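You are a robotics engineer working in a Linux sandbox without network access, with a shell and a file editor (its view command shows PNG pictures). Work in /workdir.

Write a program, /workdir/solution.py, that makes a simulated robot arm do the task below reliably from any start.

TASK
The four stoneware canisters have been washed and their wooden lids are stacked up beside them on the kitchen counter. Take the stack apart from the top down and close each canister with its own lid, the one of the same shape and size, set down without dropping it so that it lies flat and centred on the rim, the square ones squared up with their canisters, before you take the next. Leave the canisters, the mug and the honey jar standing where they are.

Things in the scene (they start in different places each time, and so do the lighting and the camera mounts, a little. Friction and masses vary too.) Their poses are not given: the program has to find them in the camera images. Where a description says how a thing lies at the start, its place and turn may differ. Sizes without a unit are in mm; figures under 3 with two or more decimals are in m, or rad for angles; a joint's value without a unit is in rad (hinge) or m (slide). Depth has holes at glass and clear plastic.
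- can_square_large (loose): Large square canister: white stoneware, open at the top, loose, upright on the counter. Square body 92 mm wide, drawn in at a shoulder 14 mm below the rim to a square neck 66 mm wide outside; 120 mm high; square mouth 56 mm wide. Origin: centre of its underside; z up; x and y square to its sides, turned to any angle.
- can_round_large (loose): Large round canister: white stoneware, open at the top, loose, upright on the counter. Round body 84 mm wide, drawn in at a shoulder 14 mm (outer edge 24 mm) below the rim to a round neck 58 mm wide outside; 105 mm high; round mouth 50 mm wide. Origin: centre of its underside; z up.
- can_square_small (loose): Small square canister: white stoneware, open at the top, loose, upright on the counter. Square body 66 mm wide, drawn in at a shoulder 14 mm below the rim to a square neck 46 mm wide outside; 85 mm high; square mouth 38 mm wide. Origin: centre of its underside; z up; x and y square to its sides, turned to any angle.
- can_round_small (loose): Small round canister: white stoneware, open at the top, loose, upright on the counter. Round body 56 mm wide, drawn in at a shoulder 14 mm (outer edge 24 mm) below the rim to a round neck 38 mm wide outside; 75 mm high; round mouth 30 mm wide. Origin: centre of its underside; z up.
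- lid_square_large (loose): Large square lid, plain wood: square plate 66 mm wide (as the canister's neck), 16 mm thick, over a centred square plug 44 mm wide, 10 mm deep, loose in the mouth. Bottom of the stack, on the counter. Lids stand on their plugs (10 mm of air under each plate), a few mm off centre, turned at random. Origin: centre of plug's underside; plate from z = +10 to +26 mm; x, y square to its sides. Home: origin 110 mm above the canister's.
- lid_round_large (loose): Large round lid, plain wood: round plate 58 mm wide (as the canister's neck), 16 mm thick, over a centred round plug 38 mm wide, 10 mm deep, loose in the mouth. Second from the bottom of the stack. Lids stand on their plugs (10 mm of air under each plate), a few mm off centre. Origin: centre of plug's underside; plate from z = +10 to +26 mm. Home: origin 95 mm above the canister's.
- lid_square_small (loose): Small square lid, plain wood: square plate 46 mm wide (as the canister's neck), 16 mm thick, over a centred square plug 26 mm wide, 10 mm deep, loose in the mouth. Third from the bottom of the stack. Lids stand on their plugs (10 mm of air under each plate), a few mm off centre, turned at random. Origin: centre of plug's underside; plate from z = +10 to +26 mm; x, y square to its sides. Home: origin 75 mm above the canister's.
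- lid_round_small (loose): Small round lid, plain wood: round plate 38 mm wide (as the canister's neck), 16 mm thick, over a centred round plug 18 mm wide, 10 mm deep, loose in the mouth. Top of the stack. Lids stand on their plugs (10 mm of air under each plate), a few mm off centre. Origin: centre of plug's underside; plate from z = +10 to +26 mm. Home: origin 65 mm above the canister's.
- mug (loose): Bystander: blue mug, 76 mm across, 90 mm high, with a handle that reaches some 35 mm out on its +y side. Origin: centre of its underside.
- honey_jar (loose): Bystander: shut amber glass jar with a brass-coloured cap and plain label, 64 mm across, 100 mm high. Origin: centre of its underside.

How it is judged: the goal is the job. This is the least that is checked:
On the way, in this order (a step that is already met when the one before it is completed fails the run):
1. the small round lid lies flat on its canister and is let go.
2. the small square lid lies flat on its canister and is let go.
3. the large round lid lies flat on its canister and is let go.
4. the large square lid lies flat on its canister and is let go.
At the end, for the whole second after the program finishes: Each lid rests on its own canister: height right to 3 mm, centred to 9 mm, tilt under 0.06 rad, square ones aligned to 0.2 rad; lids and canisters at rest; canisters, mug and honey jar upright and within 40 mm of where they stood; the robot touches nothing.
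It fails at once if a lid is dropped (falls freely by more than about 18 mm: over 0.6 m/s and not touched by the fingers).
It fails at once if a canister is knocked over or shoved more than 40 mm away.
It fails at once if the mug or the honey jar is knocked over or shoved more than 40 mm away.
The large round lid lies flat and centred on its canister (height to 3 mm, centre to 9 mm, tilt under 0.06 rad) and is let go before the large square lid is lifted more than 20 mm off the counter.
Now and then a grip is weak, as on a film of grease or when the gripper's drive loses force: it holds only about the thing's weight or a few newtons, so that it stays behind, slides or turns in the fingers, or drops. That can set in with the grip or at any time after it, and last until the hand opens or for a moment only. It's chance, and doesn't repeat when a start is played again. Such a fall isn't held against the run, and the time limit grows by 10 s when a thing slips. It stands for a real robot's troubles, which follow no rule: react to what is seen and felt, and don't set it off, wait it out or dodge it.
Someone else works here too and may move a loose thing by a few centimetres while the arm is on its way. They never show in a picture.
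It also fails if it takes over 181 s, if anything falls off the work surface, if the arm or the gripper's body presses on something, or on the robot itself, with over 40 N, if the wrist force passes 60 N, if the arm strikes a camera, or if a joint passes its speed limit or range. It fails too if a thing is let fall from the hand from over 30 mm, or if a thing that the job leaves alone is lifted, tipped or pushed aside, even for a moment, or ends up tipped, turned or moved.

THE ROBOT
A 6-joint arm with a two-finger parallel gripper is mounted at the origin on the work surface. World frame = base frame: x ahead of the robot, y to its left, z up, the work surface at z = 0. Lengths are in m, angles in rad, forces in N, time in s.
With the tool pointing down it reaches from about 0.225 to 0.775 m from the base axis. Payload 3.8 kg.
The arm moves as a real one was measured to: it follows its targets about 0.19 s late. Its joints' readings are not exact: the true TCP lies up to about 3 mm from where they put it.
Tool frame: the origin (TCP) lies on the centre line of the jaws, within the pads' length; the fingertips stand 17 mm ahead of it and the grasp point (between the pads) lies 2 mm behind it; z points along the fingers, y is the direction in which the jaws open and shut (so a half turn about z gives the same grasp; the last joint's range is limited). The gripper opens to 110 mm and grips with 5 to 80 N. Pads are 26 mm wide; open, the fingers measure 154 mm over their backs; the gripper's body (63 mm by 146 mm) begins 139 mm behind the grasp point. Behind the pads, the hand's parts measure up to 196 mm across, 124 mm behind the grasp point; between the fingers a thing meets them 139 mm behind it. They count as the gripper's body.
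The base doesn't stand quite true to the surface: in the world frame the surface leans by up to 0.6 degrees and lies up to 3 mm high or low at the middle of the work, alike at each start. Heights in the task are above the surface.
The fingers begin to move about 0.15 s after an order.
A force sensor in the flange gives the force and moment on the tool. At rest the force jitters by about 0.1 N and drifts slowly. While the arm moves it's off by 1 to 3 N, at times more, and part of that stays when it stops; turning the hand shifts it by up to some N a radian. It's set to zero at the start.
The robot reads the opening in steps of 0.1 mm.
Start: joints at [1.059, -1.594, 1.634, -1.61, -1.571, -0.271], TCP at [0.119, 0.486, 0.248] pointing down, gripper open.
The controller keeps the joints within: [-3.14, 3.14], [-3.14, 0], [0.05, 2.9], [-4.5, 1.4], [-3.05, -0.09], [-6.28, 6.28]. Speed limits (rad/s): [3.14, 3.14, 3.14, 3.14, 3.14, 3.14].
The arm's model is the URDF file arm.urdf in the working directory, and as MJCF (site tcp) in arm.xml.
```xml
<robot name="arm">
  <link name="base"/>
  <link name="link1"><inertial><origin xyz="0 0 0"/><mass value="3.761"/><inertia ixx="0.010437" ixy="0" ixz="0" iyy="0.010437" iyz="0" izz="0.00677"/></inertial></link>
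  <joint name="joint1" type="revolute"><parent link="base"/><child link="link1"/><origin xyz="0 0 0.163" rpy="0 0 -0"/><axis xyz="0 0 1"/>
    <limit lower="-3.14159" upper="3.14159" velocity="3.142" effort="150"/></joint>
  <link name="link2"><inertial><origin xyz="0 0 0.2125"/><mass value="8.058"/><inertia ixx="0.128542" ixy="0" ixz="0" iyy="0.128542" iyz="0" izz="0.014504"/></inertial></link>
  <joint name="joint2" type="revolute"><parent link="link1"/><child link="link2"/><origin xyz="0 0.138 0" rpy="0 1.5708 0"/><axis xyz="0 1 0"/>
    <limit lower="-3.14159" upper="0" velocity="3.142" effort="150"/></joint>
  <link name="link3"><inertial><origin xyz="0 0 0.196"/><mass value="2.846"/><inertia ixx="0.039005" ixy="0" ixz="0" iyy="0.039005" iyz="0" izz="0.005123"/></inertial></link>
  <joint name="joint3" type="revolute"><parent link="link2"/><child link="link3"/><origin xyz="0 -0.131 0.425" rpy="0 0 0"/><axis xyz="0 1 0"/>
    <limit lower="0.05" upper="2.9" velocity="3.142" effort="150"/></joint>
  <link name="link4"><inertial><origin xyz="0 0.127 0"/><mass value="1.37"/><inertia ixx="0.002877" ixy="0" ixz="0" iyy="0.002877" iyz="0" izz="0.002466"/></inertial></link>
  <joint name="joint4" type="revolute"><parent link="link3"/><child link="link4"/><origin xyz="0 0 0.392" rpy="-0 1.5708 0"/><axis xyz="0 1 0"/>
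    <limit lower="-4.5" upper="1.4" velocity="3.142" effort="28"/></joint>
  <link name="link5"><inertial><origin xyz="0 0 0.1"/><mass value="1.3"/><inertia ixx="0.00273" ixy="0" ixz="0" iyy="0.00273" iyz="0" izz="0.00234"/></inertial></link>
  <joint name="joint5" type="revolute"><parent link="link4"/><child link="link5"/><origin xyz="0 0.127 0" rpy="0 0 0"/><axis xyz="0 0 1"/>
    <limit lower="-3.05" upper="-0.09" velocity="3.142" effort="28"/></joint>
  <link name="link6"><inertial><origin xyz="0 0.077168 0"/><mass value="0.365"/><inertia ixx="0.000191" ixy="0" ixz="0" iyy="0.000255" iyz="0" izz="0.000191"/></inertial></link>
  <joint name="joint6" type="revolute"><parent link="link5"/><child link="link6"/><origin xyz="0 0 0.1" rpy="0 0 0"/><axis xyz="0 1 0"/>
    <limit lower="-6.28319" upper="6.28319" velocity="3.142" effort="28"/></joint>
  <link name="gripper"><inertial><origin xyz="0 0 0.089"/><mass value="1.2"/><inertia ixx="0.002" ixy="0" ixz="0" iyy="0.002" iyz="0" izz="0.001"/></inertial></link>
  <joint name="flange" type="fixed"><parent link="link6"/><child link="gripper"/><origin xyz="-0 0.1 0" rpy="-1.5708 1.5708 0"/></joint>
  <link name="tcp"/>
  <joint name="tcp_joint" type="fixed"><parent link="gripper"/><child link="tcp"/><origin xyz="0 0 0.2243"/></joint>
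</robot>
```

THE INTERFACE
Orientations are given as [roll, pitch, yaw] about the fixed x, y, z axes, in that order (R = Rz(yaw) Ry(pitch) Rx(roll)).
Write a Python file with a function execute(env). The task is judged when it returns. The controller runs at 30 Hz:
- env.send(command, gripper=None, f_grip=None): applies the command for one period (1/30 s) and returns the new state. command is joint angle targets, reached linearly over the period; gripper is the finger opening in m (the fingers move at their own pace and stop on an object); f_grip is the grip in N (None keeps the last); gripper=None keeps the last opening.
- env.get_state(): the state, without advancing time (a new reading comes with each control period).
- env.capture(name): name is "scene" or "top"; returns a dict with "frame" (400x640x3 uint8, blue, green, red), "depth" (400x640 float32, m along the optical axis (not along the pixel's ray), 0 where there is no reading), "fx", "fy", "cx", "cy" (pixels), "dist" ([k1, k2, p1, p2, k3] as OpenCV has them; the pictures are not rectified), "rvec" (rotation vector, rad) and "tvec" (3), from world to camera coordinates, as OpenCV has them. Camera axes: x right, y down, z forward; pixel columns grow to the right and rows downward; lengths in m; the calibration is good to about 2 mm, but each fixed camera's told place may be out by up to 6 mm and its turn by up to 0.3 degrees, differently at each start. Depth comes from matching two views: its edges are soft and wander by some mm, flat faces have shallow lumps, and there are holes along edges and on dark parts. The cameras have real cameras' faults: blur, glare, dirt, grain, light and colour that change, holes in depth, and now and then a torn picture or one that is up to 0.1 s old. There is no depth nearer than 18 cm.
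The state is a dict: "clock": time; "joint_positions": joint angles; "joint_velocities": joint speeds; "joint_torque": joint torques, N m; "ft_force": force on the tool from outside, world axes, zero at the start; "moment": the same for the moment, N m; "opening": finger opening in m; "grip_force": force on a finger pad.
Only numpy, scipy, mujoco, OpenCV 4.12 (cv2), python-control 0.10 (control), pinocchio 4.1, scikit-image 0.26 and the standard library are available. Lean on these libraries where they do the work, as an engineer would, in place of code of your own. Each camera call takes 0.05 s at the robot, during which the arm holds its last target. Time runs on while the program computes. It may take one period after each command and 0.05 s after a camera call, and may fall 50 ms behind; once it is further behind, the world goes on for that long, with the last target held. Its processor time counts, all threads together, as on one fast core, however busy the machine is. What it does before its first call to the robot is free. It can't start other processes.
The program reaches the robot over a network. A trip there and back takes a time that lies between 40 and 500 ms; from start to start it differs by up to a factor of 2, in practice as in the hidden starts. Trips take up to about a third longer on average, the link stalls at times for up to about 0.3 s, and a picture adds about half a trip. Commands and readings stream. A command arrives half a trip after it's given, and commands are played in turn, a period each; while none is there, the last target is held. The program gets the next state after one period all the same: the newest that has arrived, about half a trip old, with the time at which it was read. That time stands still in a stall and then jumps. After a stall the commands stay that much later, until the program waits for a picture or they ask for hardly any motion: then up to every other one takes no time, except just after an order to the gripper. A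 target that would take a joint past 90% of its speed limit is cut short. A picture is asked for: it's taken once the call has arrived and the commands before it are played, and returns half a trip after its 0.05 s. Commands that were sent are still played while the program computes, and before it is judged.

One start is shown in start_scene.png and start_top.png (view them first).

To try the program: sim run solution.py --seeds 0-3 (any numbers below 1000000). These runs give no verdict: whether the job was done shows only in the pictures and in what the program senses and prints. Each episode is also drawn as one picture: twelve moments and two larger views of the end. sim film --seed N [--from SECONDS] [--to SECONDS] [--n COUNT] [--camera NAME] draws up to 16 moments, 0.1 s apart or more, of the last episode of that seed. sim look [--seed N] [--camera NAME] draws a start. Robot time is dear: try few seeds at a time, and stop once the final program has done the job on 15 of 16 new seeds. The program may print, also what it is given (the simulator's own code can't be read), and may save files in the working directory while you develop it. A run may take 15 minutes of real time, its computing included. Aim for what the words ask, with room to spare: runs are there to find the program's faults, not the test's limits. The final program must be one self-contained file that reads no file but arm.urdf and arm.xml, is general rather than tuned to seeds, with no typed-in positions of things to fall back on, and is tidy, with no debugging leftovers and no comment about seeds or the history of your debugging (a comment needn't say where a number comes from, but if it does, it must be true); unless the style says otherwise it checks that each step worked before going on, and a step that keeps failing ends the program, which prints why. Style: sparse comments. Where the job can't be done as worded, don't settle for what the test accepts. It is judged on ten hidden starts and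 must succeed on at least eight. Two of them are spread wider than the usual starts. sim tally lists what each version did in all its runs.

View /workdir/start_scene.png

View /workdir/start_top.png

```bash
cd /workdir; ls -la; cat arm.xml; sim --help; sim run --help; sim look --help; sim film --help; nproc; python -V
```

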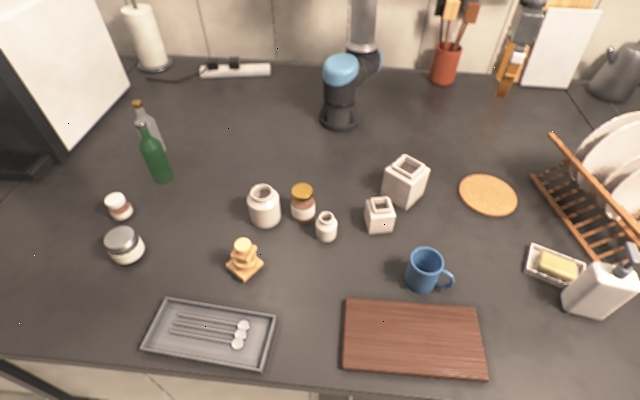

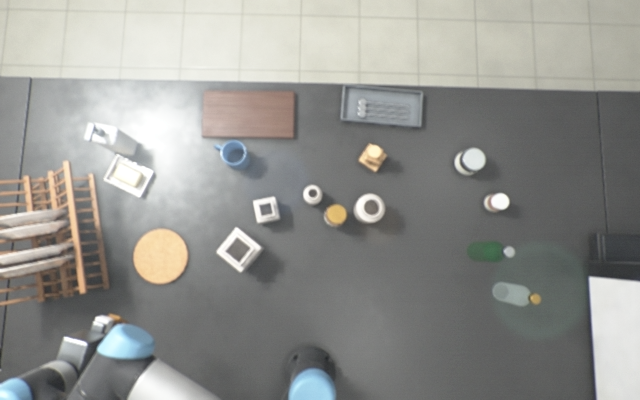

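```text
total 608
drwxr-xr-x  3 agent agent   4096 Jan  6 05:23 .
drwxr-xr-x 23 root  root    4096 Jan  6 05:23 ..
-rw-r--r--  1 agent agent   2853 Jan  1  1970 arm.urdf
-rw-r--r--  1 agent agent   1907 Jan  1  1970 arm.xml
drwxr-xr-x  2 agent agent   4096 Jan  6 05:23 pics
-rw-r--r--  1 agent agent 306365 Jan  1  1970 start_scene.png
-rw-r--r--  1 agent agent 293807 Jan  1  1970 start_top.png
<mujoco model="arm">
  <compiler angle="radian" eulerseq="XYZ"/>
  <worldbody>
    <body name="link1" pos="0 0 0.163" euler="0 0 -0">
      <joint name="joint1" axis="0 0 1" range="-3.14159 3.14159" armature="2.93"/>
      <inertial pos="0 0 0" mass="3.761" fullinertia="0.010437 0.010437 0.00677 0 0 0"/>
      <body name="link2" pos="0 0.138 0" euler="0 1.5708 0">
        <joint name="joint2" axis="0 1 0" range="-3.14159 0" armature="2.94"/>
        <inertial pos="0 0 0.2125" mass="8.058" fullinertia="0.128542 0.128542 0.014504 0 0 0"/>
        <body name="link3" pos="0 -0.131 0.425" euler="0 0 0">
          <joint name="joint3" axis="0 1 0" range="0.05 2.9" armature="2.6"/>
          <inertial pos="0 0 0.196" mass="2.846" fullinertia="0.039005 0.039005 0.005123 0 0 0"/>
          <body name="link4" pos="0 0 0.392" euler="-0 1.5708 0">
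            <joint name="joint4" axis="0 1 0" range="-4.5 1.4" armature="0.307"/>
            <inertial pos="0 0.127 0" mass="1.37" fullinertia="0.002877 0.002877 0.002466 0 0 0"/>
            <body name="link5" pos="0 0.127 0" euler="0 0 0">
              <joint name="joint5" axis="0 0 1" range="-3.05 -0.09" armature="0.302"/>
              <inertial pos="0 0 0.1" mass="1.3" fullinertia="0.00273 0.00273 0.00234 0 0 0"/>
              <body name="link6" pos="0 0 0.1" euler="0 0 0">
                <joint name="joint6" axis="0 1 0" range="-6.28319 6.28319" armature="0.292"/>
                <inertial pos="0 0.077168 0" mass="0.365" fullinertia="0.000191 0.000255 0.000191 0 0 0"/>
                <body name="gripper" pos="-0 0.1 0" euler="-1.5708 1.5708 0">
                  <inertial pos="0 0 0.089" mass="1.2" diaginertia="0.002 0.002 0.001"/>
                  <site name="tcp" pos="0 0 0.2243"/>
                </body>
              </body>
            </body>
          </body>
        </body>
      </body>
    </body>
  </worldbody>
</mujoco>usage: sim [-h] {run,look,film,tally} ...

positional arguments:
  {run,look,film,tally}

options:
  -h, --help            show this help message and exit
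usage: sim run [-h] [--seeds SEEDS] [--film] program

positional arguments:
  program

options:
  -h, --help     show this help message and exit
  --seeds SEEDS
  --film
usage: sim look [-h] [--seed SEED] [--camera CAMERA]

options:
  -h, --help       show this help message and exit
  --seed SEED
  --camera CAMERA
usage: sim film [-h] [--seed SEED] [--from START] [--to STOP] [--n N]
                [--camera CAMERA]

options:
  -h, --help       show this help message and exit
  --seed SEED
  --from START
  --to STOP
  --n N
  --camera CAMERA
4
Python 3.13.15
```

```bash
cd /workdir; mkdir -p data; cat > cap.py <<'E'
import numpy as np, pickle, time, os
def execute(env):
    s=env.get_state(); print(s)
    out=[]
    for i in range(4):
        for n in ("top","scene"):
            c=env.capture(n); c['name']=n; out.append(c); print(n, env.get_state()['clock'])
    k=len(os.listdir('data'))
    pickle.dump(out,open(f'data/c{k}.pkl','wb'))
    for c in out[:2]: print({k:v for k,v in c.items() if k not in('frame','depth')})
E
sim run cap.py --seeds 0-5; ls data pics
```

```text
seed 0: ran (4.32 s)
  peaks (forces smoothed over 0.04 s; joint_speed as a share of its limit): {'wrist_N': 0.02, 'joint_speed': 0.0}
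  printed:
    {'clock': 0.0, 'joint_positions': array([ 1.058676, -1.594308,  1.633836, -1.610292, -1.5708  , -0.271356]), 'joint_velocities': array([ 1.10961044e-03, -6.55828172e-04, -2.72625762e-03, -7.11991557e-04,
           -2.19448342e-03, -6.90001854e-05]), 'joint_torque': array([ 2.21363853e-02, -2.34807771e+01, -2.45517237e+01, -2.80362181e+00,
           -7.47595990e-03,  1.76390544e-03]), 'ft_force': array([0., 0., 0.]), 'moment': array([-4.34278554e-05, -6.11043800e-04,  3.69626749e-04]), 'grip_force': 0.0, 'opening': 0.11043300000000002}
    top 0.25
    scene 0.65
    top 1.0167
    scene 1.3583
    top 1.75
    scene 2.1167
    top 2.4917
    scene 2.9167
    {'fx': 393.66, 'fy': 392.64, 'cx': 311.07, 'cy': 201.75, 'dist': array([-0.05142,  0.05377, -0.00019,  0.00067, -0.01749]), 'rvec': array([ 2.1423101 , -2.15839747,  0.14411083]), 'tvec': array([0.01362574, 0.52588042, 1.17472939]), 'name': 'top'}
    {'fx': 359.50000000000006, 'fy': 359.11111111111114, 'cx': 327.5388888888889, 'cy': 200.0, 'dist': array([-5.457e-02,  6.415e-02,  2.800e-04, -1.000e-05, -2.073e-02]), 'rvec': array([ 1.76068037,  1.88549689, -0.67079114]), 'tvec': array([ 0.00727316, -0.34708353,  1.31308356]), 'name': 'scene'}
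seed 1: ran (4.21 s)
  peaks (forces smoothed over 0.04 s; joint_speed as a share of its limit): {'wrist_N': 0.02, 'joint_speed': 0.0}
  printed:
    {'clock': 0.0, 'joint_positions': array([ 1.0587  , -1.594284,  1.6338  , -1.610316, -1.570788, -0.271284]), 'joint_velocities': array([-0.00065993,  0.00059158, -0.00234884,  0.0002465 ,  0.00272961,
            0.00216376]), 'joint_torque': array([ 2.30860503e-02, -2.34865198e+01, -2.45495562e+01, -2.80297145e+00,
           -2.63667801e-03,  4.09032515e-03]), 'ft_force': array([0., 0., 0.]), 'moment': array([0.00708235, 0.00472129, 0.00266871]), 'grip_force': 0.0, 'opening': 0.11043300000000002}
    top 0.2417
    scene 0.65
    top 1.0
    scene 1.3417
    top 1.7
    scene 2.0917
    top 2.45
    scene 2.8083
    {'fx': 393.66, 'fy': 392.64, 'cx': 311.07, 'cy': 201.75, 'dist': array([-0.05142,  0.05377, -0.00019,  0.00067, -0.01749]), 'rvec': array([ 2.1214274 , -2.16549104,  0.14810825]), 'tvec': array([0.03536934, 0.52133199, 1.19337585]), 'name': 'top'}
    {'fx': 359.50000000000006, 'fy': 359.11111111111114, 'cx': 327.5388888888889, 'cy': 200.0, 'dist': array([-5.457e-02,  6.415e-02,  2.800e-04, -1.000e-05, -2.073e-02]), 'rvec': array([ 1.7866915 ,  1.8197503 , -0.66942052]), 'tvec': array([-0.02782903, -0.34377174,  1.29261932]), 'name': 'scene'}
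seed 2: ran (3.99 s)
  peaks (forces smoothed over 0.04 s; joint_speed as a share of its limit): {'wrist_N': 0.02, 'joint_speed': 0.0}
  printed:
    {'clock': 0.0, 'joint_positions': array([ 1.058736, -1.594284,  1.633824, -1.610292, -1.570824, -0.271272]), 'joint_velocities': array([-0.00097904, -0.00100608,  0.00146355,  0.00127626,  0.0014897 ,
           -0.00195058]), 'joint_torque': array([ 2.21521175e-02, -2.34903800e+01, -2.45518948e+01, -2.80370911e+00,
           -7.07858994e-03, -3.14236579e-03]), 'ft_force': array([0., 0., 0.]), 'moment': array([-0.00010872,  0.00102891,  0.00077589]), 'grip_force': 0.0, 'opening': 0.11043300000000002}
    top 0.275
    scene 0.6083
    top 0.95
    scene 1.2583
    top 1.6083
    scene 1.925
    top 2.2667
    scene 2.6
    {'fx': 393.66, 'fy': 392.64, 'cx': 311.07, 'cy': 201.75, 'dist': array([-0.05142,  0.05377, -0.00019,  0.00067, -0.01749]), 'rvec': array([ 2.17583135, -2.14120567,  0.17406573]), 'tvec': array([0.00244305, 0.52900176, 1.19992188]), 'name': 'top'}
    {'fx': 359.50000000000006, 'fy': 359.11111111111114, 'cx': 327.5388888888889, 'cy': 200.0, 'dist': array([-5.457e-02,  6.415e-02,  2.800e-04, -1.000e-05, -2.073e-02]), 'rvec': array([ 1.76020748,  1.88812543, -0.70247001]), 'tvec': array([ 0.02793483, -0.3580519 ,  1.31807427]), 'name': 'scene'}
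seed 3: ran (4.14 s)
  peaks (forces smoothed over 0.04 s; joint_speed as a share of its limit): {'wrist_N': 0.02, 'joint_speed': 0.0}
  printed:
    {'clock': 0.0, 'joint_positions': array([ 1.058712, -1.594296,  1.6338  , -1.610292, -1.570764, -0.271296]), 'joint_velocities': array([-0.00140045,  0.00141903,  0.00011634,  0.00178564, -0.00056633,
           -0.00134966]), 'joint_torque': array([ 1.84867967e-02, -2.34968656e+01, -2.45528814e+01, -2.79879598e+00,
           -5.01204948e-03, -6.15829507e-04]), 'ft_force': array([0., 0., 0.]), 'moment': array([-0.00557554,  0.00087328,  0.00425037]), 'grip_force': 0.0, 'opening': 0.11043300000000002}
    top 0.25
    scene 0.6
    top 1.0
    scene 1.3167
    top 1.675
    scene 2.0417
    top 2.375
    scene 2.75
    {'fx': 393.66, 'fy': 392.64, 'cx': 311.07, 'cy': 201.75, 'dist': array([-0.05142,  0.05377, -0.00019,  0.00067, -0.01749]), 'rvec': array([ 2.18296871, -2.13402193,  0.105728  ]), 'tvec': array([0.02446566, 0.50666028, 1.21368476]), 'name': 'top'}
    {'fx': 359.50000000000006, 'fy': 359.11111111111114, 'cx': 327.5388888888889, 'cy': 200.0, 'dist': array([-5.457e-02,  6.415e-02,  2.800e-04, -1.000e-05, -2.073e-02]), 'rvec': array([ 1.77028886,  1.87277862, -0.68592597]), 'tvec': array([ 0.01800411, -0.35943631,  1.31727877]), 'name': 'scene'}
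seed 4: ran (4.7 s)
  peaks (forces smoothed over 0.04 s; joint_speed as a share of its limit): {'wrist_N': 0.02, 'joint_speed': 0.0}
  printed:
    {'clock': 0.0, 'joint_positions': array([ 1.058712, -1.594284,  1.633812, -1.61028 , -1.570788, -0.271308]), 'joint_velocities': array([-0.00044966,  0.00074644, -0.00089155, -0.00078921, -0.00124188,
            0.00053969]), 'joint_torque': array([ 2.13883851e-02, -2.34937779e+01, -2.45529010e+01, -2.80197245e+00,
           -1.09950448e-02, -2.38426052e-03]), 'ft_force': array([0., 0., 0.]), 'moment': array([ 0.00098906, -0.00184987,  0.00865646]), 'grip_force': 0.0, 'opening': 0.11043300000000002}
    top 0.325
    scene 0.7333
    top 1.125
    scene 1.5667
    top 1.9833
    scene 2.4417
    top 2.85
    scene 3.2583
    {'fx': 393.66, 'fy': 392.64, 'cx': 311.07, 'cy': 201.75, 'dist': array([-0.05142,  0.05377, -0.00019,  0.00067, -0.01749]), 'rvec': array([ 2.14797699, -2.12526921,  0.13712357]), 'tvec': array([0.02371945, 0.52637782, 1.19513653]), 'name': 'top'}
    {'fx': 359.50000000000006, 'fy': 359.11111111111114, 'cx': 327.5388888888889, 'cy': 200.0, 'dist': array([-5.457e-02,  6.415e-02,  2.800e-04, -1.000e-05, -2.073e-02]), 'rvec': array([ 1.75961813,  1.84530011, -0.70646099]), 'tvec': array([-0.01639428, -0.32087628,  1.32614142]), 'name': 'scene'}
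seed 5: ran (5.65 s)
  peaks (forces smoothed over 0.04 s; joint_speed as a share of its limit): {'wrist_N': 0.02, 'joint_speed': 0.0}
  printed:
    {'clock': 0.0, 'joint_positions': array([ 1.058712, -1.594308,  1.633812, -1.61034 , -1.570788, -0.271332]), 'joint_velocities': array([ 0.00052534,  0.00284111, -0.00141124, -0.00193091,  0.00072784,
           -0.00010923]), 'joint_torque': array([ 2.18215600e-02, -2.35018042e+01, -2.45572874e+01, -2.79995400e+00,
           -1.21704240e-02,  2.05101891e-03]), 'ft_force': array([0., 0., 0.]), 'moment': array([-0.0083309 , -0.00293007, -0.00071074]), 'grip_force': 0.0, 'opening': 0.11043300000000002}
    top 0.4583
    scene 1.0083
    top 1.5167
    scene 1.9833
    top 2.5833
    scene 3.1
    top 3.6667
    scene 4.1667
    {'fx': 393.66, 'fy': 392.64, 'cx': 311.07, 'cy': 201.75, 'dist': array([-0.05142,  0.05377, -0.00019,  0.00067, -0.01749]), 'rvec': array([ 2.143083  , -2.17616697,  0.15650991]), 'tvec': array([0.02081251, 0.51466282, 1.19045016]), 'name': 'top'}
    {'fx': 359.50000000000006, 'fy': 359.11111111111114, 'cx': 327.5388888888889, 'cy': 200.0, 'dist': array([-5.457e-02,  6.415e-02,  2.800e-04, -1.000e-05, -2.073e-02]), 'rvec': array([ 1.74936321,  1.88535752, -0.66935044]), 'tvec': array([ 0.01829487, -0.35287611,  1.30787068]), 'name': 'scene'}
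6 run
data:
c0.pkl
c1.pkl
c2.pkl
c3.pkl
c4.pkl
c5.pkl

pics:
```

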